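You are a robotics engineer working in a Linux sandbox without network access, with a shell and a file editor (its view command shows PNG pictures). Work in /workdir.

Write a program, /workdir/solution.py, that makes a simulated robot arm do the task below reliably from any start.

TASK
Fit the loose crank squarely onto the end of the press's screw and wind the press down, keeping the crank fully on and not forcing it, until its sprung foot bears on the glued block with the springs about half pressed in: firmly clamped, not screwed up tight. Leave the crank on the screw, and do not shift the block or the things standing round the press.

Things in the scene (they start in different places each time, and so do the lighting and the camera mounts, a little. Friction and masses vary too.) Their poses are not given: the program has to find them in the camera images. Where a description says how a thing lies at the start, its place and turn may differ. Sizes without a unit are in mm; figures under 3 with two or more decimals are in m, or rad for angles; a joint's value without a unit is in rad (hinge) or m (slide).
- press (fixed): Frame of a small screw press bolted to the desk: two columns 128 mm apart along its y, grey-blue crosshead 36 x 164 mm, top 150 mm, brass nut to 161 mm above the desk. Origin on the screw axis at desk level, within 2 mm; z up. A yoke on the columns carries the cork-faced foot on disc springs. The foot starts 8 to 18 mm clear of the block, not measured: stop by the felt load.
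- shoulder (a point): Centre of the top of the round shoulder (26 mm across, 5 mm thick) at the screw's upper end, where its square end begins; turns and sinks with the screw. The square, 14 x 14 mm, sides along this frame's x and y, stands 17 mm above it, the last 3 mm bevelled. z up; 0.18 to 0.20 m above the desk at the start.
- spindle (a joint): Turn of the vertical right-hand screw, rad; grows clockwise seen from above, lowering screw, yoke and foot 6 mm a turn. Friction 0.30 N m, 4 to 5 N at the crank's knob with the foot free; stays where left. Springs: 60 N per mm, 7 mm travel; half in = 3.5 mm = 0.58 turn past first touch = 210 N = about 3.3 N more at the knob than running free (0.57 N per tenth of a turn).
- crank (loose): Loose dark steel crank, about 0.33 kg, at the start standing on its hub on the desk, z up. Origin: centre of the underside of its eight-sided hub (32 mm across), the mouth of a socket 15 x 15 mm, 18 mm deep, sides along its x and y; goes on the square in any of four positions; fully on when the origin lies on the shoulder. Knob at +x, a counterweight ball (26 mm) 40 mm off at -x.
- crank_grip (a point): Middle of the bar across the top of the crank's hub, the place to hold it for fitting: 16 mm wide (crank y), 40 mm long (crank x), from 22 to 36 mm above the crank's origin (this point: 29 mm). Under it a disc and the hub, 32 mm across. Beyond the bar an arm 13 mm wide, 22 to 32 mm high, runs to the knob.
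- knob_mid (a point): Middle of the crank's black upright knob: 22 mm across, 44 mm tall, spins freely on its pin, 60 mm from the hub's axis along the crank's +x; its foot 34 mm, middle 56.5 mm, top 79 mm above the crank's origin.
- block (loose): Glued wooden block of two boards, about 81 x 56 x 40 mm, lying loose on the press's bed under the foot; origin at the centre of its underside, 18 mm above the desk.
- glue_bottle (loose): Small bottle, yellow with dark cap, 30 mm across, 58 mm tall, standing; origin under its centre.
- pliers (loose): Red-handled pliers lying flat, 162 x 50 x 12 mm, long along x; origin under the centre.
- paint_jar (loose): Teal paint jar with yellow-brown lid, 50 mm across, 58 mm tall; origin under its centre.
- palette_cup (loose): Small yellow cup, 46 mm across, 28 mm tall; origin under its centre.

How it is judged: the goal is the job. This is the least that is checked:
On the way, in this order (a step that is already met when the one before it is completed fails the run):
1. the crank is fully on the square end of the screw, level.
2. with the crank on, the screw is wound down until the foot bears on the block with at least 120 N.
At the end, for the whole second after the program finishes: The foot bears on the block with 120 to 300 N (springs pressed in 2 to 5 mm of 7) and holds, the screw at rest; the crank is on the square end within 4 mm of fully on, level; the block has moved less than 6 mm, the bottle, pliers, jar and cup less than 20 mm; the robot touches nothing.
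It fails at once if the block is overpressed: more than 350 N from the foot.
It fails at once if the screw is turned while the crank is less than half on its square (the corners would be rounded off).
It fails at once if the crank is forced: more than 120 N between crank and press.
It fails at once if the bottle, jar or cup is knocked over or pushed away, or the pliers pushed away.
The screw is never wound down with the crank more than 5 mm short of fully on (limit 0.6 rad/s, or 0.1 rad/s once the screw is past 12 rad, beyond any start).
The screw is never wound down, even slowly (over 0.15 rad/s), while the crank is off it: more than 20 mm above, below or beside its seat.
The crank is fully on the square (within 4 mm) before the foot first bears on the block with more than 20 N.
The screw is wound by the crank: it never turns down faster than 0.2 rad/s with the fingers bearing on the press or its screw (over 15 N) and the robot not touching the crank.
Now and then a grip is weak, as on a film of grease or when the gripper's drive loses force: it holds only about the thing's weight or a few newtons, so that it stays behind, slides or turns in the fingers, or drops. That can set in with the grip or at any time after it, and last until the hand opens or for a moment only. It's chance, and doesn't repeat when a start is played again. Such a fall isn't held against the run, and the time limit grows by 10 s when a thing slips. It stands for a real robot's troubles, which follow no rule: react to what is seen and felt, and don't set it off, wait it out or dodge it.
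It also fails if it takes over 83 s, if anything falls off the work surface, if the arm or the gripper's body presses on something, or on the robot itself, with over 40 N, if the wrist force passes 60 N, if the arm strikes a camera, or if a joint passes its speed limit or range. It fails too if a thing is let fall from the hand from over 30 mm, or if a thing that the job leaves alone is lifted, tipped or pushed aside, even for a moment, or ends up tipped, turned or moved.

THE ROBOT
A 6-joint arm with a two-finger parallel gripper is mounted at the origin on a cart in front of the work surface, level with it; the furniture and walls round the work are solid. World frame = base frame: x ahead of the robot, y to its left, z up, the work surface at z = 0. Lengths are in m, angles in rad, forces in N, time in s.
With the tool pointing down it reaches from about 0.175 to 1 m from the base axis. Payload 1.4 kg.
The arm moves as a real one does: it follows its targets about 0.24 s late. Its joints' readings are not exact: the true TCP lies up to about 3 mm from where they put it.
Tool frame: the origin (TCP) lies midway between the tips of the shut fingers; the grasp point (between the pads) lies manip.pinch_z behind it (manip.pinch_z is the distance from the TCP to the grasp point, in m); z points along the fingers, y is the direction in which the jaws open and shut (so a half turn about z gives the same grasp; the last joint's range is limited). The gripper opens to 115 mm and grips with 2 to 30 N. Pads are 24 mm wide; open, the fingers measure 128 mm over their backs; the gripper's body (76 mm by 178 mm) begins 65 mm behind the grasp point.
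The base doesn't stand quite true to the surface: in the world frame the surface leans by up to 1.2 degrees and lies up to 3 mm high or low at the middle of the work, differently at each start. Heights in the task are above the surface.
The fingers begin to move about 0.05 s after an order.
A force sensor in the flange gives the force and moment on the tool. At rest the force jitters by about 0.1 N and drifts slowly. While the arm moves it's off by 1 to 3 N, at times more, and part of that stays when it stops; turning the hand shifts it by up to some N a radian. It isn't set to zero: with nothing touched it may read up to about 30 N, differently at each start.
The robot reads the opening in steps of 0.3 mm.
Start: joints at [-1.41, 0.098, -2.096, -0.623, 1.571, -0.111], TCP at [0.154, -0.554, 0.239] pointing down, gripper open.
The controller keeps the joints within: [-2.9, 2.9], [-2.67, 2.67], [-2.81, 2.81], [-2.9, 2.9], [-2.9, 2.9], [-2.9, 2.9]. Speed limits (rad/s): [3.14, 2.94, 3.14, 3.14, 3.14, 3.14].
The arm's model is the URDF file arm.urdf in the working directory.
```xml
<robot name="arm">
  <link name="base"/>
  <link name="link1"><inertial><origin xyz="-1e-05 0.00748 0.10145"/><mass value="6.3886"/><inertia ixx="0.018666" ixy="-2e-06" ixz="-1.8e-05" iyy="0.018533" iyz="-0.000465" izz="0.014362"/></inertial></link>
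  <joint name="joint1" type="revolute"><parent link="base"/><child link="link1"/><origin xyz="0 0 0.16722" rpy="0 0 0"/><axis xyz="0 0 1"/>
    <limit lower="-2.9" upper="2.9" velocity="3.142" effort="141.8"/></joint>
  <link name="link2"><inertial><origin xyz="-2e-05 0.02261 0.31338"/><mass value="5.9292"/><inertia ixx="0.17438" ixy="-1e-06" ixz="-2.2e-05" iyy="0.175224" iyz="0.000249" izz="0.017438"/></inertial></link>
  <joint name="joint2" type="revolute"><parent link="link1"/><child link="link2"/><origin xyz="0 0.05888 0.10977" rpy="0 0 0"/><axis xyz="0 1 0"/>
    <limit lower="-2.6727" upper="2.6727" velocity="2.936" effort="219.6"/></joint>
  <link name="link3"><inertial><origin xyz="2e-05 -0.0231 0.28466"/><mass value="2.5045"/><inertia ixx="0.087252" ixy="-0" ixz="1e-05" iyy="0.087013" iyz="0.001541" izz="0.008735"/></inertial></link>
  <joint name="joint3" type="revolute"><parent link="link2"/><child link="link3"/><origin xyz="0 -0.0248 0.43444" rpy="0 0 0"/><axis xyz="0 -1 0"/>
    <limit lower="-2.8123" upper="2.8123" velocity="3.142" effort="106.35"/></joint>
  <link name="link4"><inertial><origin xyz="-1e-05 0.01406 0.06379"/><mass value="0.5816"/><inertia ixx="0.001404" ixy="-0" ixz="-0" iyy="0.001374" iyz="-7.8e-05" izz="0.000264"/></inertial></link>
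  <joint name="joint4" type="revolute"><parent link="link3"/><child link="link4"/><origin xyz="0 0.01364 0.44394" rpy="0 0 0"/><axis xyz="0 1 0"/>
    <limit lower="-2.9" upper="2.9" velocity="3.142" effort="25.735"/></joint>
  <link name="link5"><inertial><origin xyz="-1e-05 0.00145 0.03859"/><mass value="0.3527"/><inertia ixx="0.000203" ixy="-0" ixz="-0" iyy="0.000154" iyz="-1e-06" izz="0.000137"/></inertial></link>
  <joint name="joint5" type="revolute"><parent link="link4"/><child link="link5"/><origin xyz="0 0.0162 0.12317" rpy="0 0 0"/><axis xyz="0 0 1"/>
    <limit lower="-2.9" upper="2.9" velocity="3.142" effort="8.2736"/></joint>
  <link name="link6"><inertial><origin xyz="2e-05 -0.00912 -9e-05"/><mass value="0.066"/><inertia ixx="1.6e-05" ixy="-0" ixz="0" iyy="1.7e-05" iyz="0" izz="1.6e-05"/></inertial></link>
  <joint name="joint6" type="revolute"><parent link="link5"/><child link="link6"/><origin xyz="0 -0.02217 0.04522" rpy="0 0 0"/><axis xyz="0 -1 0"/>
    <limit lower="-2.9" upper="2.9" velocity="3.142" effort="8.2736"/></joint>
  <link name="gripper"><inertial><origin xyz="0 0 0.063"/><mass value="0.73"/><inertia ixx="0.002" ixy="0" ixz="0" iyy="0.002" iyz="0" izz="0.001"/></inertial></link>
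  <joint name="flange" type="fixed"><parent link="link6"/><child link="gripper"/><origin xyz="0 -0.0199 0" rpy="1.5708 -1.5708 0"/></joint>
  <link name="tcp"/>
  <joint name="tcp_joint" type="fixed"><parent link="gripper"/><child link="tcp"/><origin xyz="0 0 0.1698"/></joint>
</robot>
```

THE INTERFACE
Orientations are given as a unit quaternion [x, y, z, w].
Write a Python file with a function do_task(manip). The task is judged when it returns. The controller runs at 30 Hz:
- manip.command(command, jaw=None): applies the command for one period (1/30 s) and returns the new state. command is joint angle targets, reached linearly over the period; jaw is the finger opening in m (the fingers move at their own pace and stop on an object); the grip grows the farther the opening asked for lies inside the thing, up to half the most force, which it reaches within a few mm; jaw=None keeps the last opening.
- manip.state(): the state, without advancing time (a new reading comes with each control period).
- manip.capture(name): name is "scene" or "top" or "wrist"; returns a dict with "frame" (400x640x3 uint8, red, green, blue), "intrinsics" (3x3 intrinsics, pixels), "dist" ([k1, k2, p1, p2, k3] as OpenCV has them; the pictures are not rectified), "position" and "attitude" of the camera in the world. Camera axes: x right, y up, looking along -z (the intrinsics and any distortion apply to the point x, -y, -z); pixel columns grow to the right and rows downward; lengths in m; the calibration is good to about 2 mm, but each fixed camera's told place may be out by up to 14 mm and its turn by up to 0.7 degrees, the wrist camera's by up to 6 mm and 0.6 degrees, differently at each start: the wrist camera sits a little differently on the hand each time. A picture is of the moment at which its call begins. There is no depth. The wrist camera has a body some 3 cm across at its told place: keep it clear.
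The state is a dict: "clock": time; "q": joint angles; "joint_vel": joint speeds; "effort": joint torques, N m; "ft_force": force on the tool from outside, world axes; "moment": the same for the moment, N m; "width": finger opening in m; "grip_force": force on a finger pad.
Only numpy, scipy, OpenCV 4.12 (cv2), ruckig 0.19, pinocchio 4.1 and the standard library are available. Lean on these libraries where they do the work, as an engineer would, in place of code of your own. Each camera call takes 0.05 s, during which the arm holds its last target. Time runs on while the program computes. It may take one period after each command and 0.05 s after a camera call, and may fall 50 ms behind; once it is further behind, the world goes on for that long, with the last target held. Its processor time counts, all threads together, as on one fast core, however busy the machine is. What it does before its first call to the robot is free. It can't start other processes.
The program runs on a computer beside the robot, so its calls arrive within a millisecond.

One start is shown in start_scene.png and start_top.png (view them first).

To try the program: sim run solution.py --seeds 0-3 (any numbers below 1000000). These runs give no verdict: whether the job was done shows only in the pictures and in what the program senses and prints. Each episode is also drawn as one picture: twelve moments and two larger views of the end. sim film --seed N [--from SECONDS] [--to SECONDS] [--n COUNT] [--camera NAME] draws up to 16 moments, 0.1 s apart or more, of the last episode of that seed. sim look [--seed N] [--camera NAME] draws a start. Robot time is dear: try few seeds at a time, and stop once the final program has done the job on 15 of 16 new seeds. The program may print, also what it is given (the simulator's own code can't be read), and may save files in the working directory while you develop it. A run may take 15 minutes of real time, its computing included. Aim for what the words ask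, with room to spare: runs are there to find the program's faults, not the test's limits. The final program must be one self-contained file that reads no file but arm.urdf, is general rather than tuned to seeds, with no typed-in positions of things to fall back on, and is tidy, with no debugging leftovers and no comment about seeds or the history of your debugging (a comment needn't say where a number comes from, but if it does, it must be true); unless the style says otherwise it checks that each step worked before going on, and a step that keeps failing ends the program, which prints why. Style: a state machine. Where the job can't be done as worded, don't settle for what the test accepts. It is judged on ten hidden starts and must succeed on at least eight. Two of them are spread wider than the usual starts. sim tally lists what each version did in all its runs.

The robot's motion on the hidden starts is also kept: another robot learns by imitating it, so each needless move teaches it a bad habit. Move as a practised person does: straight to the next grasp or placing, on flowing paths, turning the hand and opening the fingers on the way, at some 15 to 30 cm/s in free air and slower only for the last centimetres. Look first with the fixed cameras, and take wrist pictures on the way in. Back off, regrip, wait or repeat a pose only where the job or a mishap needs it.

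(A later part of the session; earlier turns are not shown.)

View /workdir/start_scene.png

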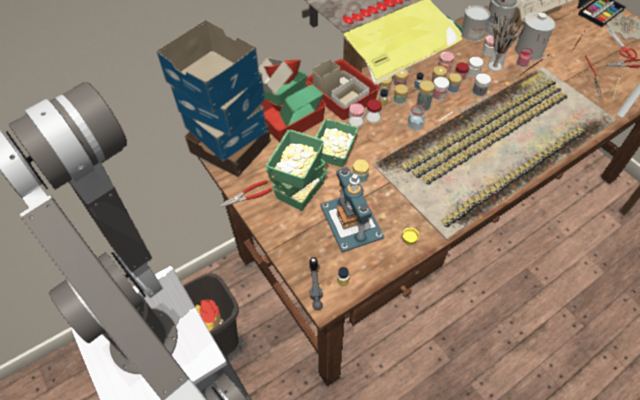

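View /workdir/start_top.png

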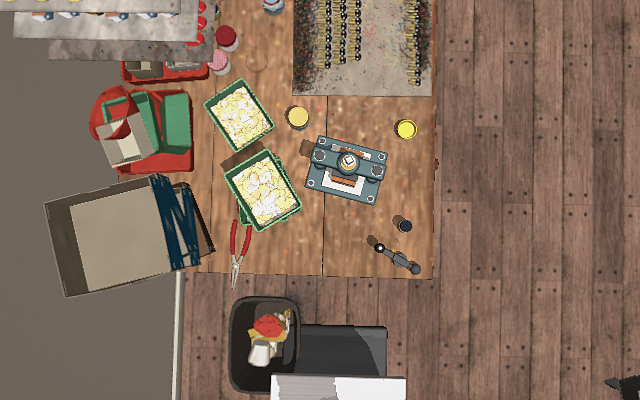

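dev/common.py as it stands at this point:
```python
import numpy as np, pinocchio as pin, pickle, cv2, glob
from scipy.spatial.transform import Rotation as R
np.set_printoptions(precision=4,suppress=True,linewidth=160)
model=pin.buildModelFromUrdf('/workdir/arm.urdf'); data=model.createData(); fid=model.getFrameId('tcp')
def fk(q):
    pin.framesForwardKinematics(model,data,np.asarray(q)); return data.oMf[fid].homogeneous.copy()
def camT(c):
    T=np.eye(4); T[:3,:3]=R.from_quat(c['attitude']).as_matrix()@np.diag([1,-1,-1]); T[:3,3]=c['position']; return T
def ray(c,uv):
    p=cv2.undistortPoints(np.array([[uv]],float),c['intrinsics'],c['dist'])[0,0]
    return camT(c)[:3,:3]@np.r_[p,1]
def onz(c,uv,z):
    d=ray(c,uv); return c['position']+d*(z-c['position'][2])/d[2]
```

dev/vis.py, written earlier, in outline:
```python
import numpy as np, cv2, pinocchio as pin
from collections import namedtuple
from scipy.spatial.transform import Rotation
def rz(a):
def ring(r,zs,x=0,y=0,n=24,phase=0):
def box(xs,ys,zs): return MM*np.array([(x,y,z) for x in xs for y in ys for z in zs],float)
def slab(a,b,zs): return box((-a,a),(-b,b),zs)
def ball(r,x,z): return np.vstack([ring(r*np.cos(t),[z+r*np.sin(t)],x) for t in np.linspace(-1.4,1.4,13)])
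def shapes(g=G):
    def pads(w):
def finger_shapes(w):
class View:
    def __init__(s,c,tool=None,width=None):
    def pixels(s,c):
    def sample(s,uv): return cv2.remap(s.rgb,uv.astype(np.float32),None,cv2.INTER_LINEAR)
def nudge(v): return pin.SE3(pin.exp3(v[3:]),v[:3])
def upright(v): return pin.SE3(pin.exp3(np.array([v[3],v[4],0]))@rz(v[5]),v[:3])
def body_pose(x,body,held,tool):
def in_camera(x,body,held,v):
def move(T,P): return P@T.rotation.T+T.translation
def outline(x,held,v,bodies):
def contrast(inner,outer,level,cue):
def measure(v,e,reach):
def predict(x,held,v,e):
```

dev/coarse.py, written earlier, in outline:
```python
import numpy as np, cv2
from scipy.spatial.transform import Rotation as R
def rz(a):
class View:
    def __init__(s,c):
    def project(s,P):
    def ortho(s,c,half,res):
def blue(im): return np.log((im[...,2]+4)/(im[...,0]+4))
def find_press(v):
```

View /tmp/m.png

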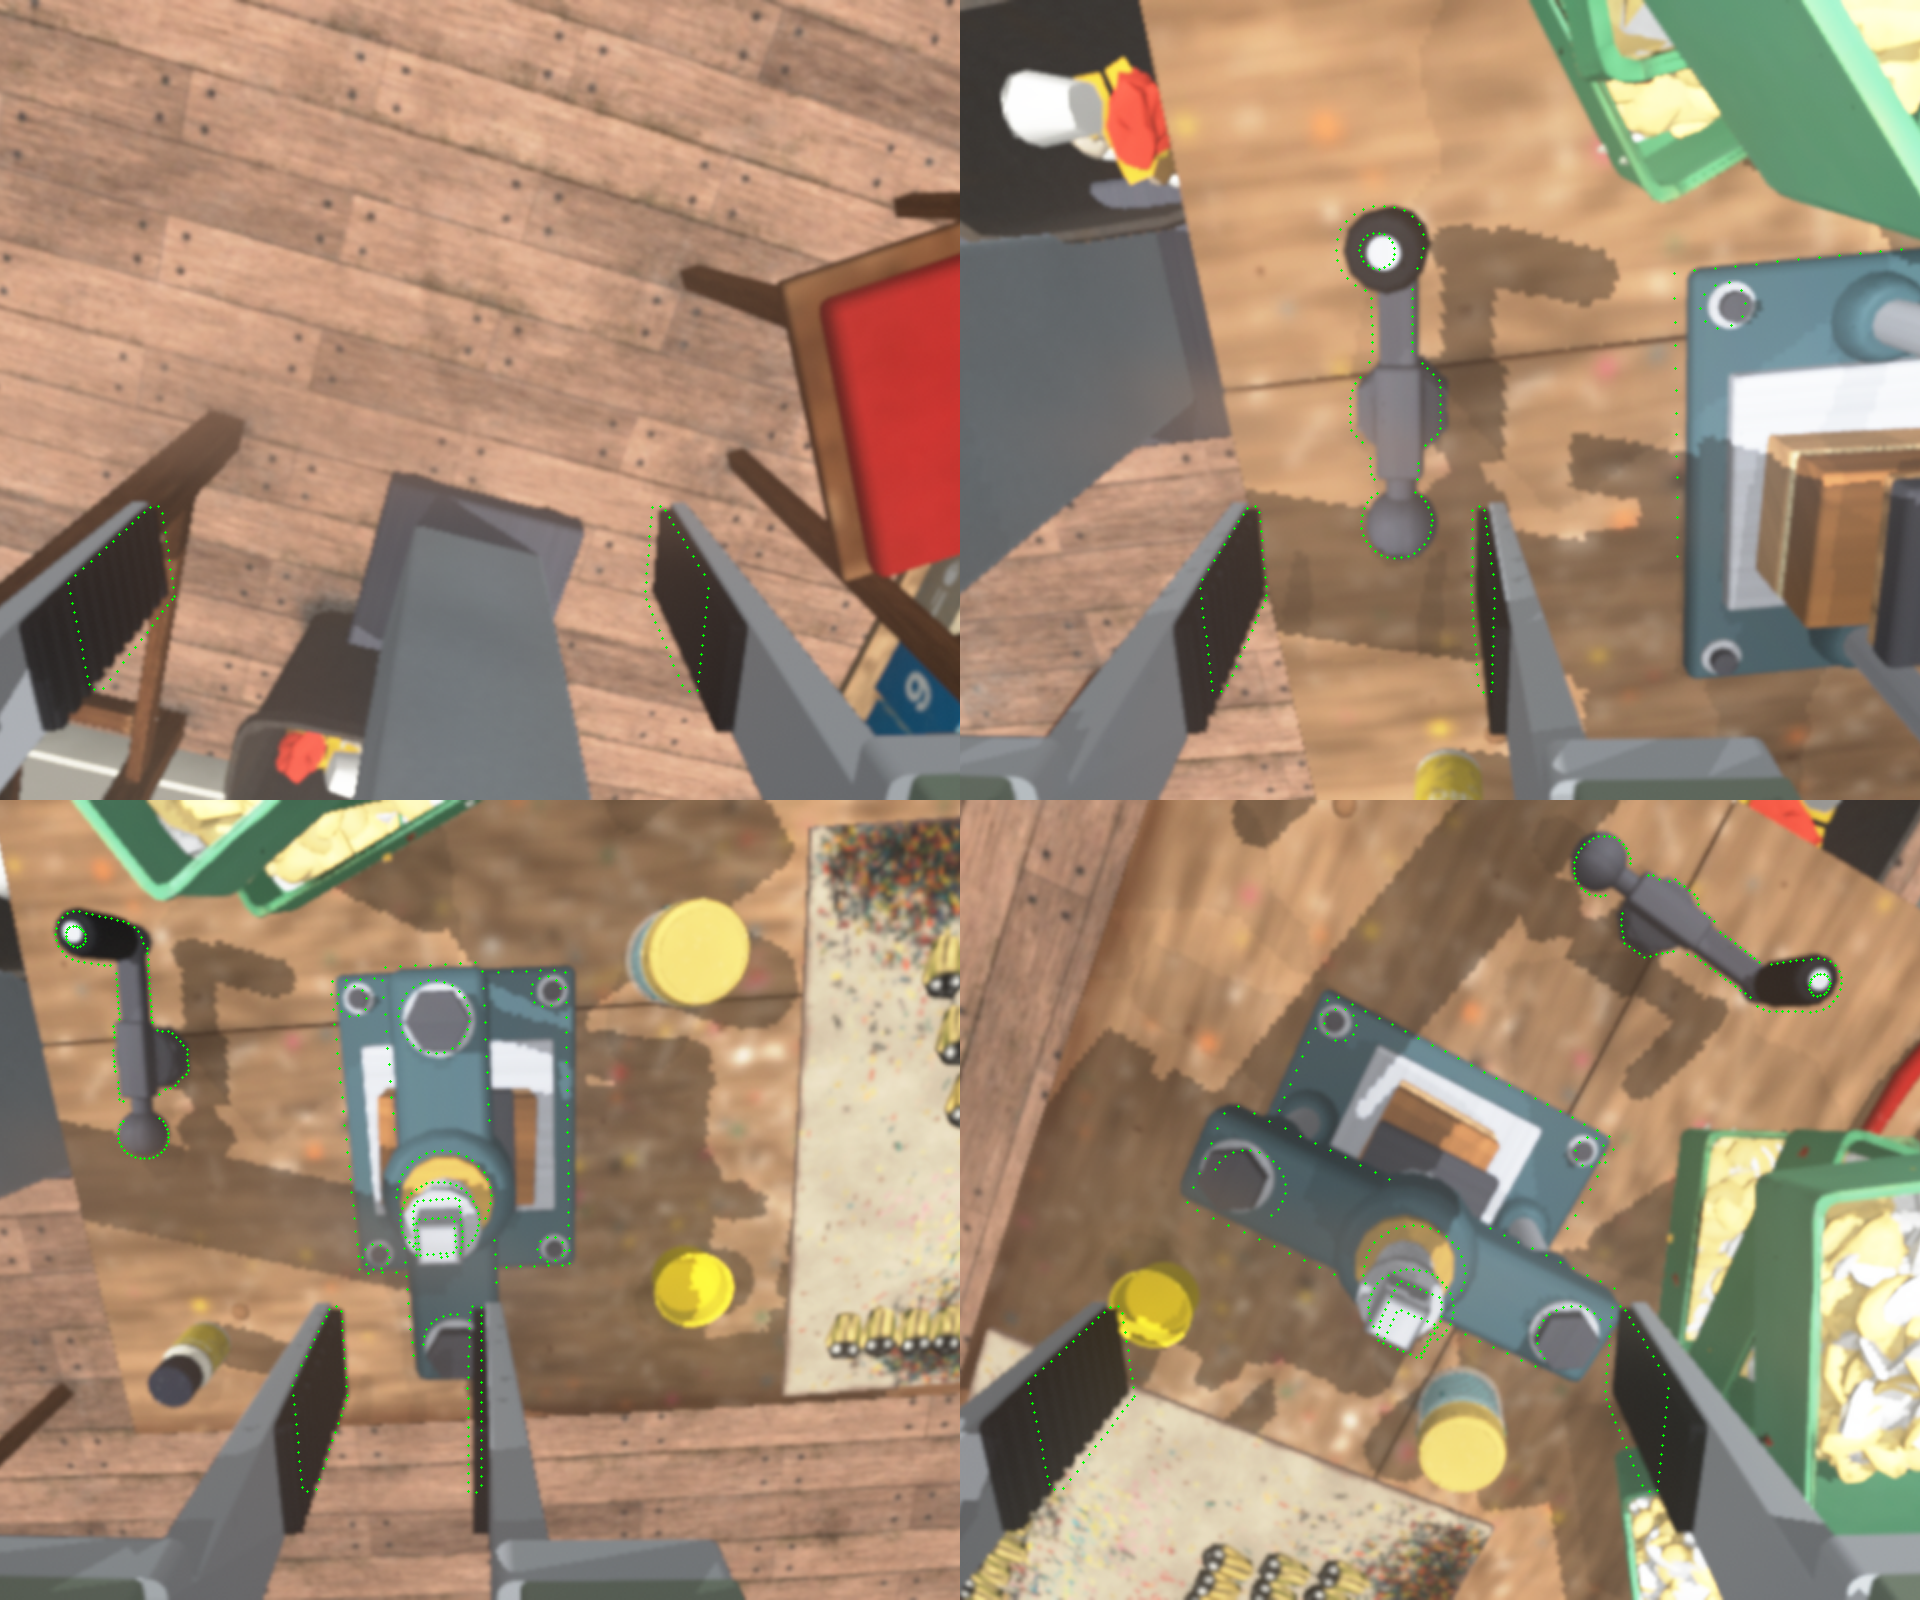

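```bash
cd /workdir/dev; cat > cal.py <<'E'
from common import *; import vis; from vis import *
import coarse, sys, json
from scipy.optimize import least_squares
G['pL']=45; G['pt']=3
runs=[]
for f,pr,sq,cr in (('21801543',[.6255,-.0155,0,0,0,-.025],0,[.457,.036,0,0,0,1.44]),('21801496',[.611,-.045,0,0,0,.25],.1,[.488,-.056,0,0,0,4.84])):
    d=pickle.load(open(f'../data/p1_{f}.pkl','rb')); x=np.zeros(26); x[PRESS]=pr; x[HEIGHT]=.19; x[SQUARE]=sq; x[CRANK]=cr
    runs.append([x,[View(c,pin.SE3(fk(c['s']['q'])),c['s']['width']) for c in d['pics'] if c['name']=='wrist']])
def bodies(g,v,first=False):
    S,pads=shapes(g); 
    b=[('hand',(pads(v.width) if v.width>.045 else [])+finger_shapes(v.width))]
    return b if first else b+[('screw',S['screw']),('crank',S['crank']),('press',S['press'])]
def sd(x,v,bs,e,m,cache):
    r=np.zeros(len(m)); k=0
    for name,parts in bs:
        T=in_camera(x,name,False,v)
        for p in parts:
            c=move(T,p.points)
            if c[:,2].min()<.02: continue
            i=e.part==k; k+=1
            if not i.any(): continue
            uv=v.pixels(c); h=uv[cv2.convexHull(uv.astype(np.float32),returnPoints=False)[:,0]]
            d=np.roll(h,-1,0)-h; n=np.c_[d[:,1],-d[:,0]]/(np.hypot(*d.T)[:,None]+1e-9)
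            r[i]=(m[i]@n.T-(n*h).sum(1)).max(1)
    return r
def fit(free,reach,its=2):
    obs=[]
    for j,(x,vs) in enumerate(runs):
        for k,v in enumerate(vs):
            e=outline(x,False,v,bodies(G,v,k==0)); off,s=measure(v,e,reach); ok=s>.07
            e=Edges(*[a[ok] for a in e]); obs.append((j,k,e,e.uv+off[ok,None]*e.normal))
    sig=np.r_[[.003]*3,[.006]*3,1,1,.01,.012,.012,1,1,1,1,1,.01,.012,.012,1]
    def res(p):
        g=dict(G); g.update(zip(free,p[40:])); out=[]; B={}
        for j,k,e,m in obs:
            v=runs[j][1][k]; key=(round(v.width,4),k==0)
            if key not in B: B[key]=bodies(g,v,k==0)
            out.append(sd(np.r_[p[20*j:20*j+20],np.zeros(6)],v,B[key],e,m,None))
        pri=[]
        for j in range(2):
            x=p[20*j:20*j+20]; pri+=[x[:6]/sig[:6],(x[17:19]-x[9:11])/.001,[(x[16]-x[8]-(x[9]*(x[15]-x[7])-x[10]*(x[14]-x[6])))/.0003]]
        return np.concatenate(out),np.concatenate(pri+[(p[40:]-p0[40:])/2])
    p0=np.r_[runs[0][0][:20],runs[1][0][:20],[G[k] for k in free]]; p=p0.copy()
    st=np.r_[[1e-4]*40,[.05]*len(free)]
    r,q=res(p); J=np.array([(np.concatenate(res(p+np.eye(len(p))[i]*st[i]))-np.r_[r,q])/st[i] for i in range(len(p))]).T
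    rr=np.r_[r,q]; dp=0*p
    for _ in range(8):
        z=(rr+J@dp)[:len(r)]; w=np.r_[1/(1+(z/(reach/6))**2)**1,np.ones(len(q))]
        H=J.T@(J*w[:,None]); dp=-np.linalg.solve(H+1e-9*np.eye(len(p)),J.T@(w*rr))
    p+=dp
    for j in range(2): runs[j][0][:20]=p[20*j:20*j+20]
    G.update(zip(free,map(float,p[40:]))); print(reach,len(r),np.median(np.abs(r)))
for reach in (14,10,8,6,4,4): fit([],reach)
free=[k for k in G if k not in('nz','sq','hub','pinz','hz0','boss','bossz','neck','pz','py','bary','hubz')]
for reach in (4,3,3,3,2.5,2.5): fit(free,reach)
print({k:round(v,2) for k,v in G.items()})
for x,_ in runs: print(x[:6]*1e3,x[6:14],x[14:20])
pickle.dump((G,[r[0] for r in runs]),open('cal.pkl','wb'))
out=[]
for x,vs in runs:
  for k in (0,1,5,7,9):
    v=vs[k]; e=outline(x,False,v,bodies(G,v,k==0)); off,s=measure(v,e,2.5); out.append(draw(v,e,ok=(s>.07)&(abs(off)<.7),z=2)[:,160:1120])
cv2.imwrite('/tmp/m.png',np.vstack([np.hstack([out[0],out[7]]),np.hstack([out[3],out[9]])]))
E
time python cal.py
```

View /tmp/m.png

```text
14 5134 3.4930778369254085
10 5082 0.7595002386168535
8 4924 0.7098655661812217
6 4780 0.6693205779656637
4 4577 0.6179027305134923
4 4577 0.5888853519263648
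4 4574 0.5816675990182887
3 4416 0.25337570979823454
3 4420 0.23383369331793347
3 4415 0.2358570217921283
2.5 4365 0.23201510231842803
2.5 4366 0.23382204442022214
{'bx': 64.16, 'by': 85.33, 'bz': 10.41, 'wx': 52.11, 'wy': 73.07, 'wr': 8.49, 'wz': 13.94, 'cr': 12.89, 'cz': 152.02, 'nr': 17.16, 'nz': 161, 'boss': 25, 'bossz': 153, 'hx': 17.35, 'hy': 81.01, 'hz': 147.71, 'hz0': 128, 'top': 5.85, 'sq': 7, 'sr': 12.73, 'pin': 4.32, 'pinz': 79, 'kr': 10.4, 'kz': 74.72, 'br': 12.71, 'ballz': 27.8, 'ballx': -40.07, 'barx': 19.05, 'bary': 8, 'barz': 33.6, 'army': 6.04, 'armz': 30.98, 'hub': 16, 'hubz': 22, 'neck': 5, 'pa': 10.94, 'pb': 10.88, 'pt': 2.79, 'pL': 46.84, 'pz': 0, 'py': 0}
[-2.2037  0.7182  4.5261 -2.4758  6.9901 -5.9406] [ 0.6289 -0.0178  0.      0.0098 -0.0182 -0.0263  0.1906 -0.0281] [ 0.4589  0.0339 -0.0025  0.0103 -0.0182  1.445 ]
[-2.8038 -1.0931  1.403  -0.1252 -1.4424 -3.279 ] [ 0.6202 -0.0462  0.0004 -0.0005 -0.0327  0.2458  0.1871 -0.035 ] [ 0.4973 -0.0558 -0.0036 -0.0004 -0.0327  4.7909]

real	0m21.401s
user	0m27.503s
sys	0m0.159s
```

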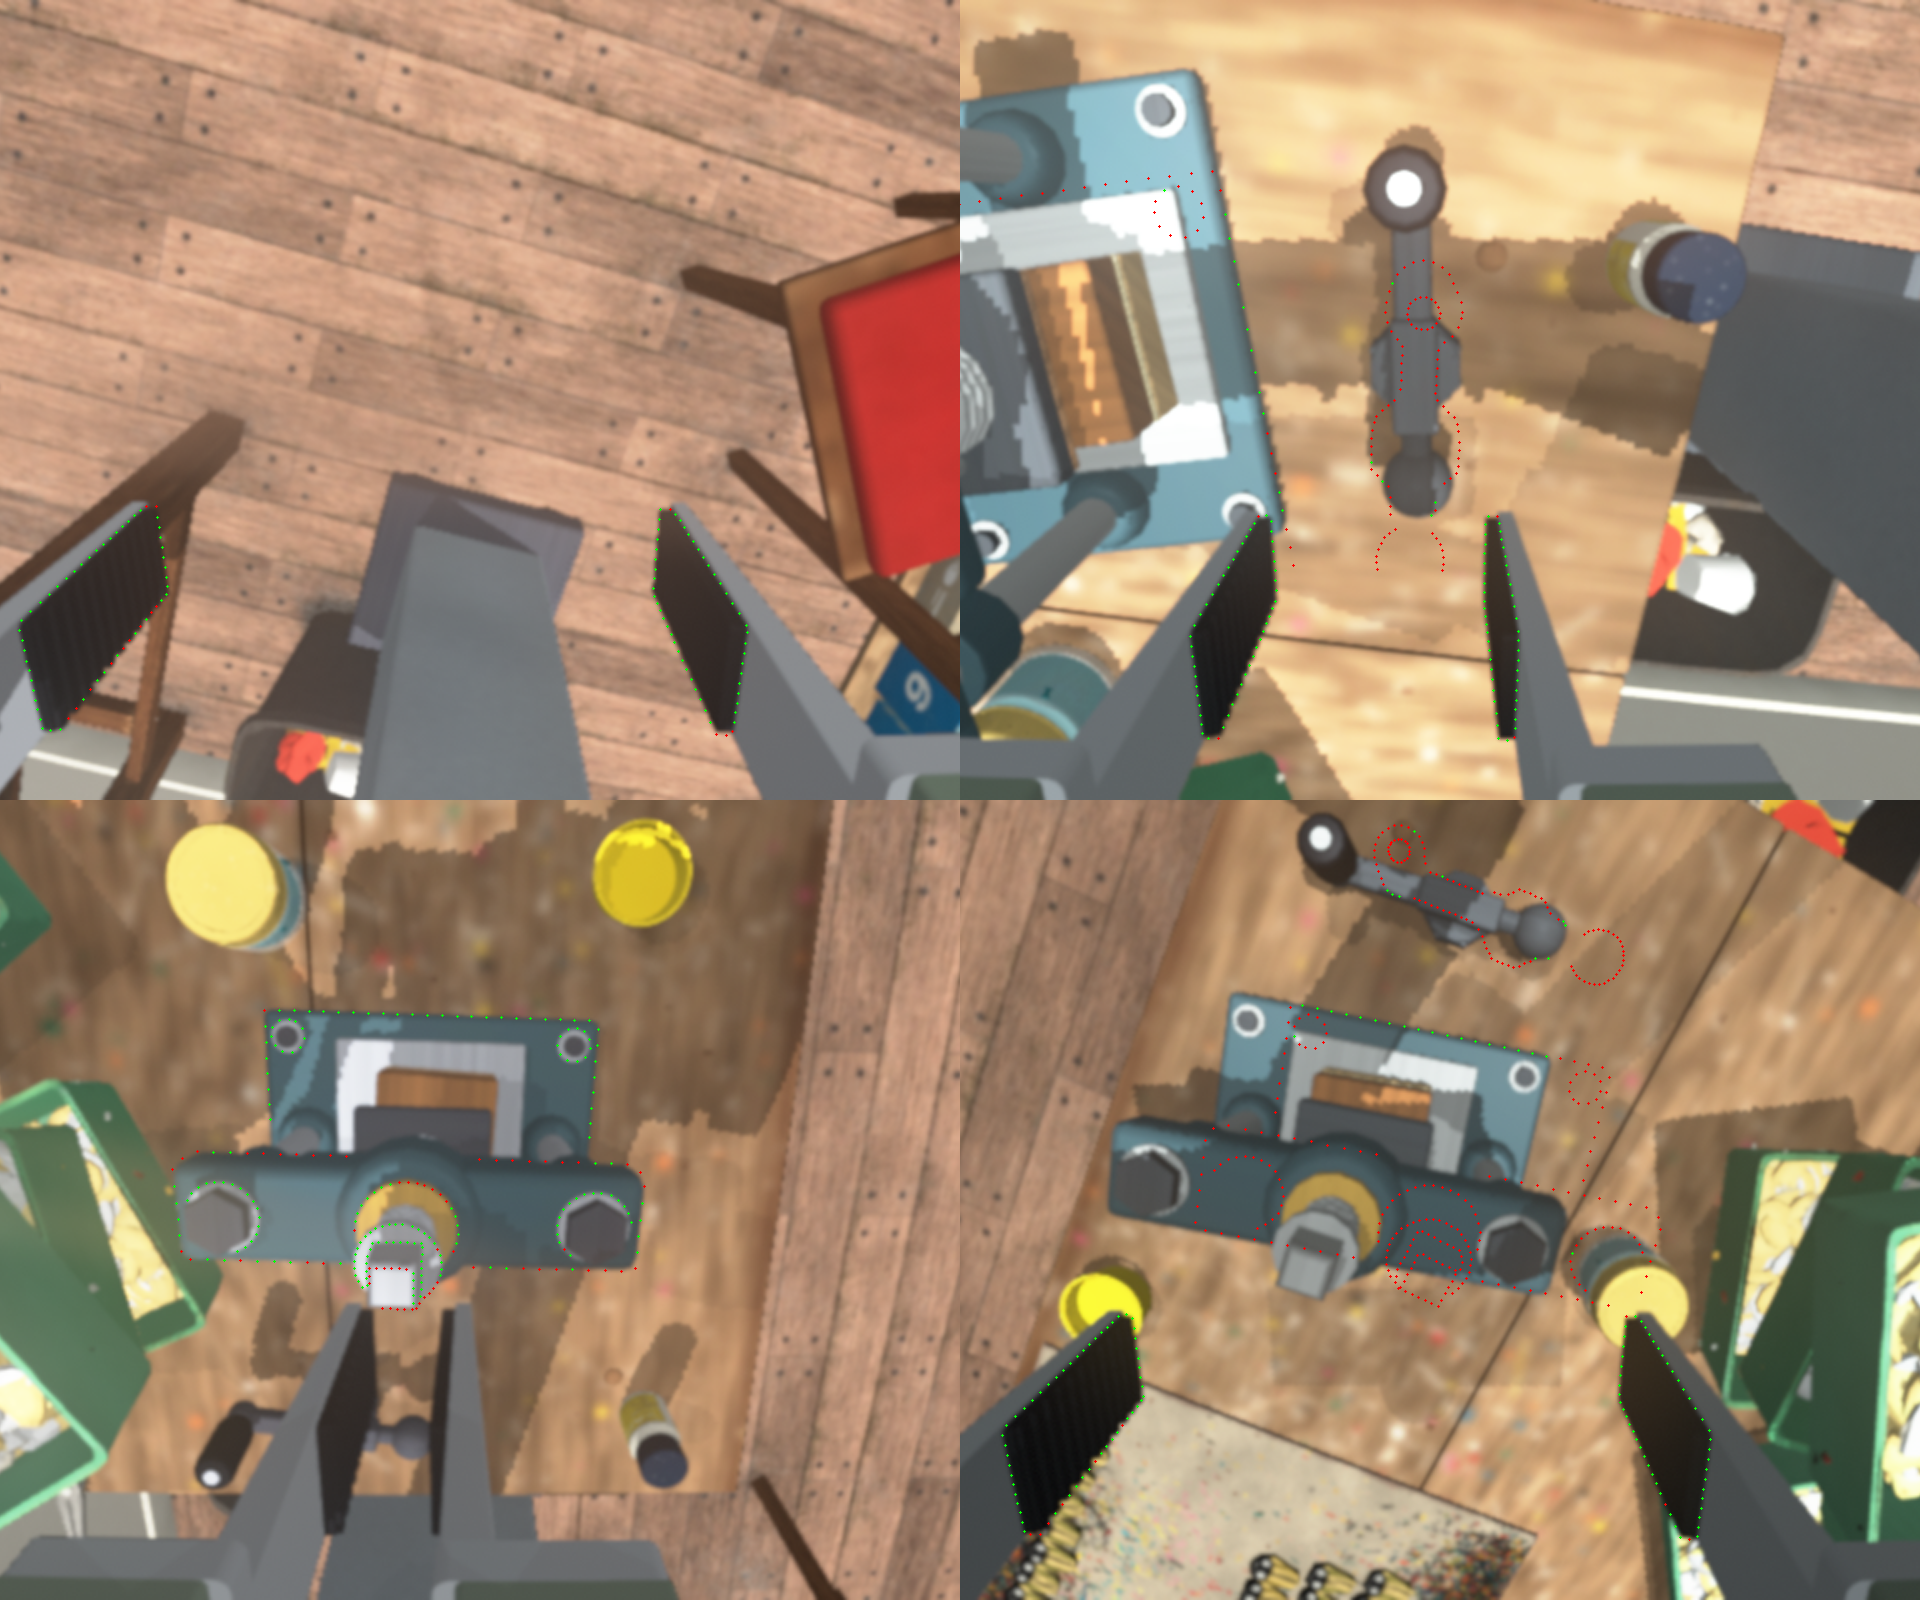

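```bash
cd /workdir/dev; sed -i 's/\[.611,-.045,0,0,0,.25\],.1,\[.488,-.056,0,0,0,4.84\]/[.624,-.078,0,0,0,.25],.1,[.499,-.087,0,0,0,4.84]/' cal.py; python cal.py
```

View /tmp/m.png

```text
14 6441 2.5937329993677167
10 6578 0.5708284745775245
8 6551 0.5916032419748376
6 6531 0.5783798512560452
4 6504 0.5653242815857582
4 6499 0.5563185220710807
4 6502 0.5571481942810266
3 6408 0.24705424634898066
3 6387 0.24084759876500073
3 6367 0.2371031330575306
2.5 6334 0.23799704856784842
2.5 6335 0.2350806520054789
{'bx': 64.1, 'by': 85.28, 'bz': 10.74, 'wx': 52.09, 'wy': 73.06, 'wr': 8.5, 'wz': 14.12, 'cr': 12.89, 'cz': 152.13, 'nr': 17.14, 'nz': 161, 'boss': 25, 'bossz': 153, 'hx': 17.0, 'hy': 81.02, 'hz': 147.54, 'hz0': 128, 'top': 5.53, 'sq': 7, 'sr': 12.67, 'pin': 4.36, 'pinz': 79, 'kr': 10.45, 'kz': 74.24, 'br': 12.65, 'ballz': 27.74, 'ballx': -40.09, 'barx': 19.6, 'bary': 8, 'barz': 33.63, 'army': 6.12, 'armz': 30.57, 'hub': 16, 'hubz': 22, 'neck': 5, 'pa': 10.97, 'pb': 10.87, 'pt': 2.76, 'pL': 46.91, 'pz': 0, 'py': 0}
[-2.2191  0.7434  4.5353 -2.4635  7.0605 -5.9051] [ 0.6288 -0.0178 -0.      0.01   -0.0179 -0.0264  0.1906 -0.0237] [ 0.4589  0.0339 -0.0024  0.0105 -0.0178  1.4457]
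[-3.2737 -0.9566  1.3458  1.1663  0.3842 -7.5672] [ 0.6283 -0.0778 -0.0019 -0.0006 -0.0143  0.2507  0.1927  0.1177] [ 0.5008 -0.087  -0.0036 -0.0008 -0.0141  4.8636]
```

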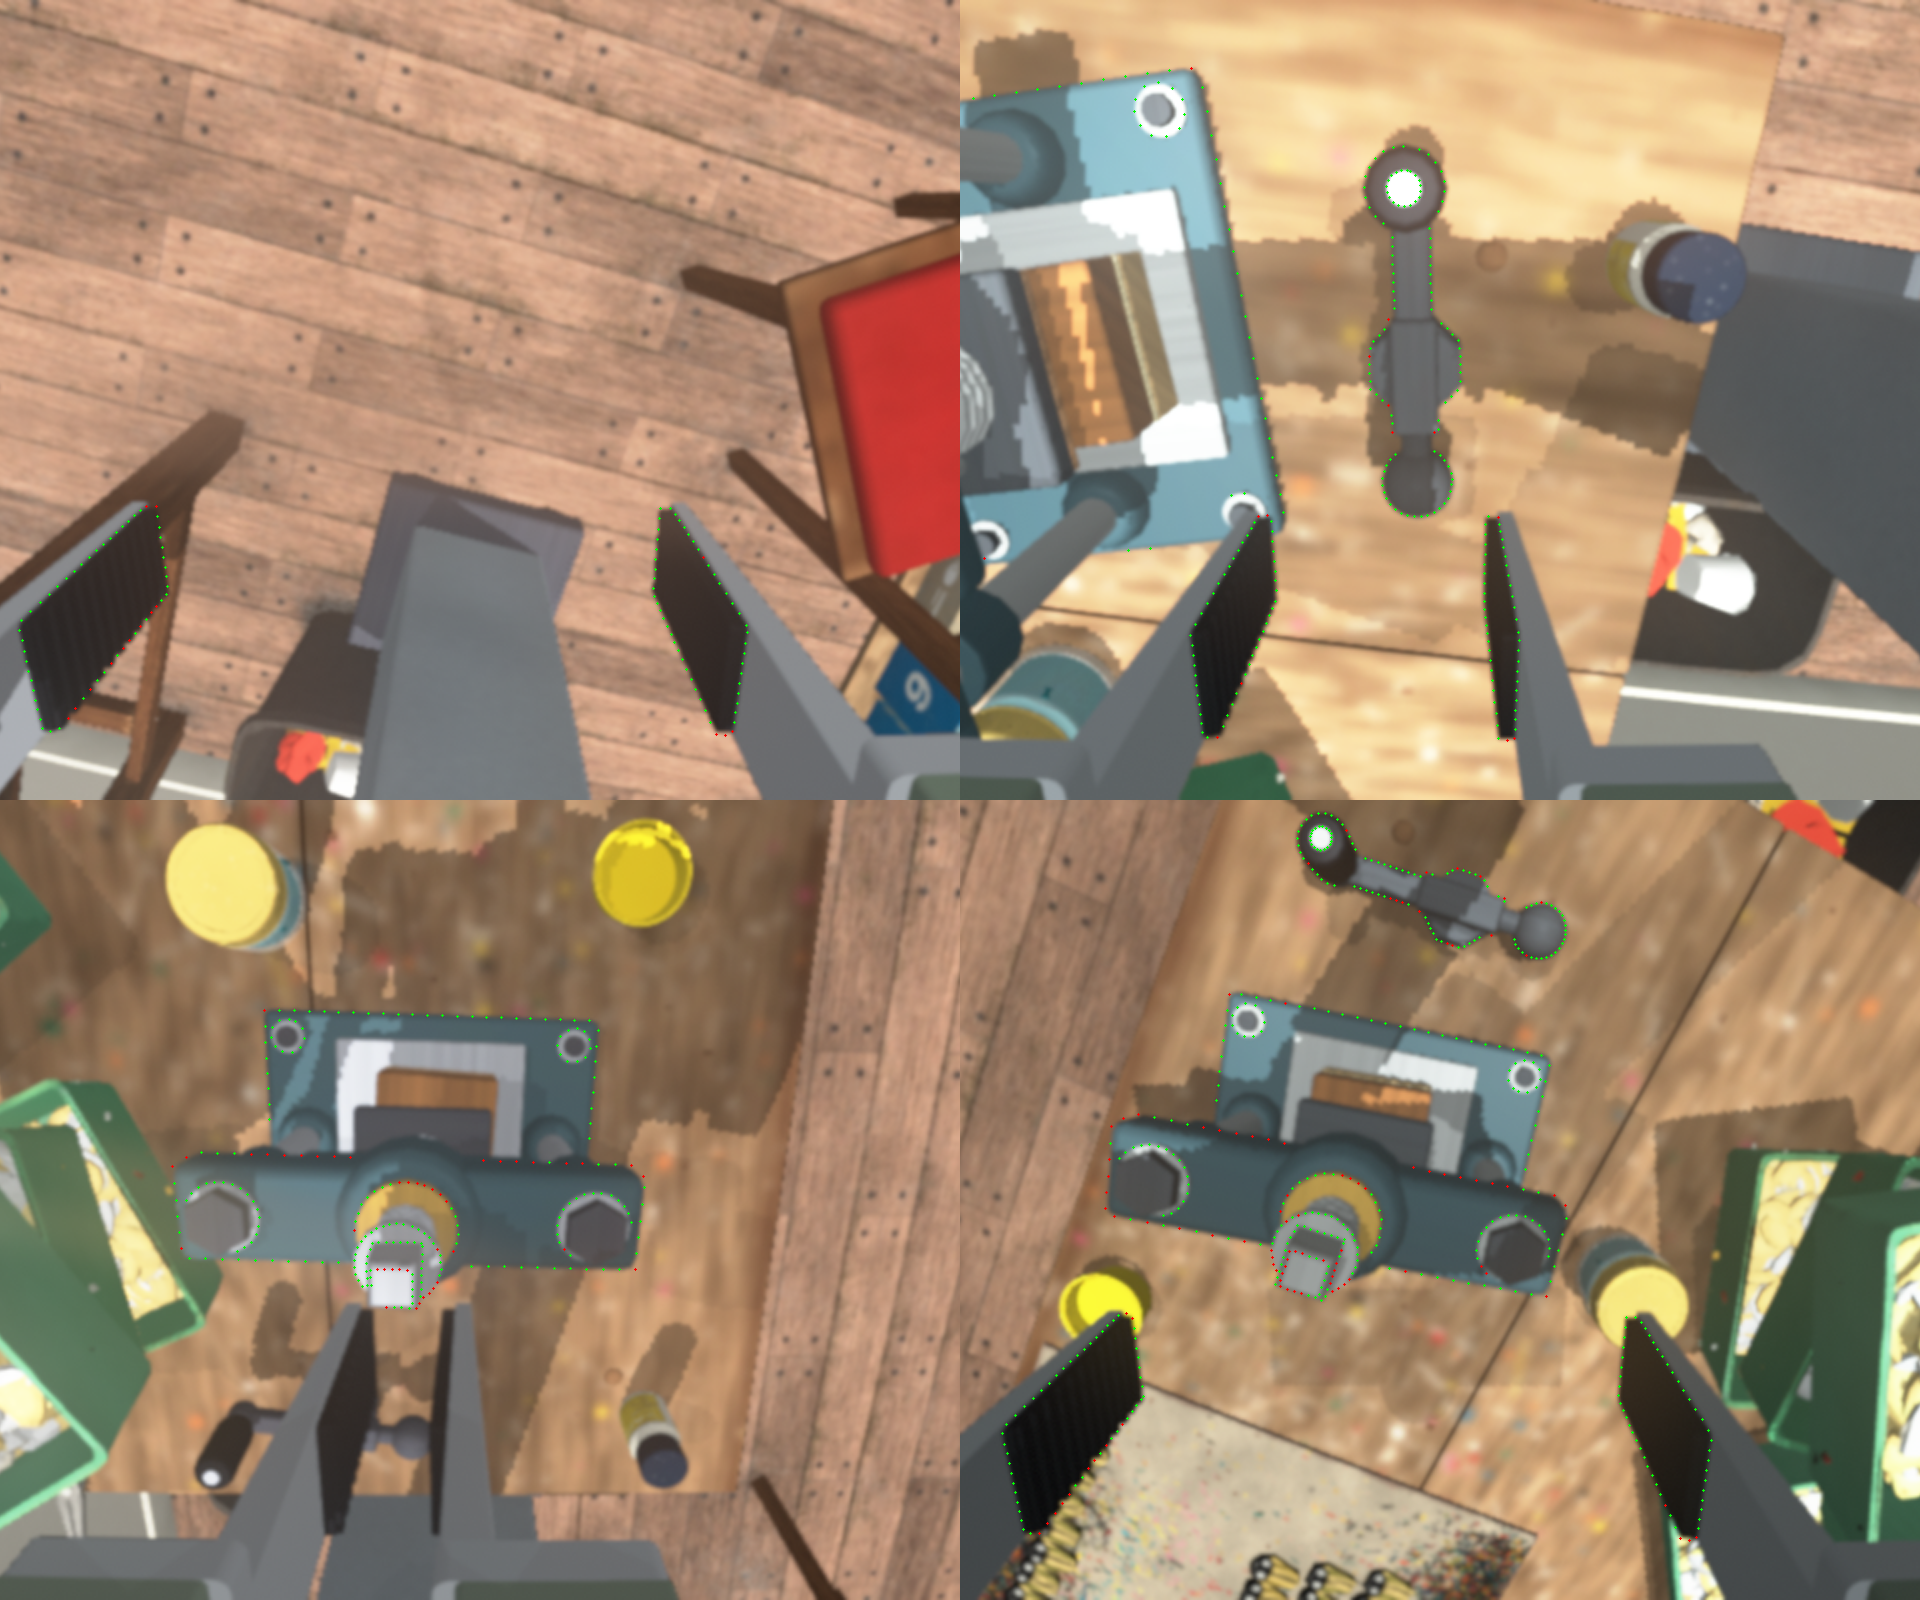

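```bash
cd /workdir/dev; cat > t4.py <<'E'
from common import *; from vis import *; import vis
g,xs=pickle.load(open('cal.pkl','rb')); S,pads=shapes(g); rows=[]
for f,x in zip(('21801543','21801496'),xs):
    d=pickle.load(open(f'../data/p1_{f}.pkl','rb')); row=[]
    for i in (3,8,9,10,11):
        c=d['pics'][i]; v=View(c,pin.SE3(fk(c['s']['q'])),c['s']['width'])
        e=outline(x,False,v,[('hand',finger_shapes(v.width)),('screw',S['screw']),('press',S['press'])]); off,s=measure(v,e,2.5)
        u=v.pixels(in_camera(x,'screw',False,v).translation).round().astype(int)
        im=draw(v,e,ok=(s>.07)&(abs(off)<.5),z=6); row.append(im[(u[1]-36)*6:(u[1]+36)*6,(u[0]-32)*6:(u[0]+32)*6])
    rows.append(np.hstack(row))
cv2.imwrite('/tmp/m.png',np.vstack(rows))
E
python t4.py
```

View /tmp/m.png

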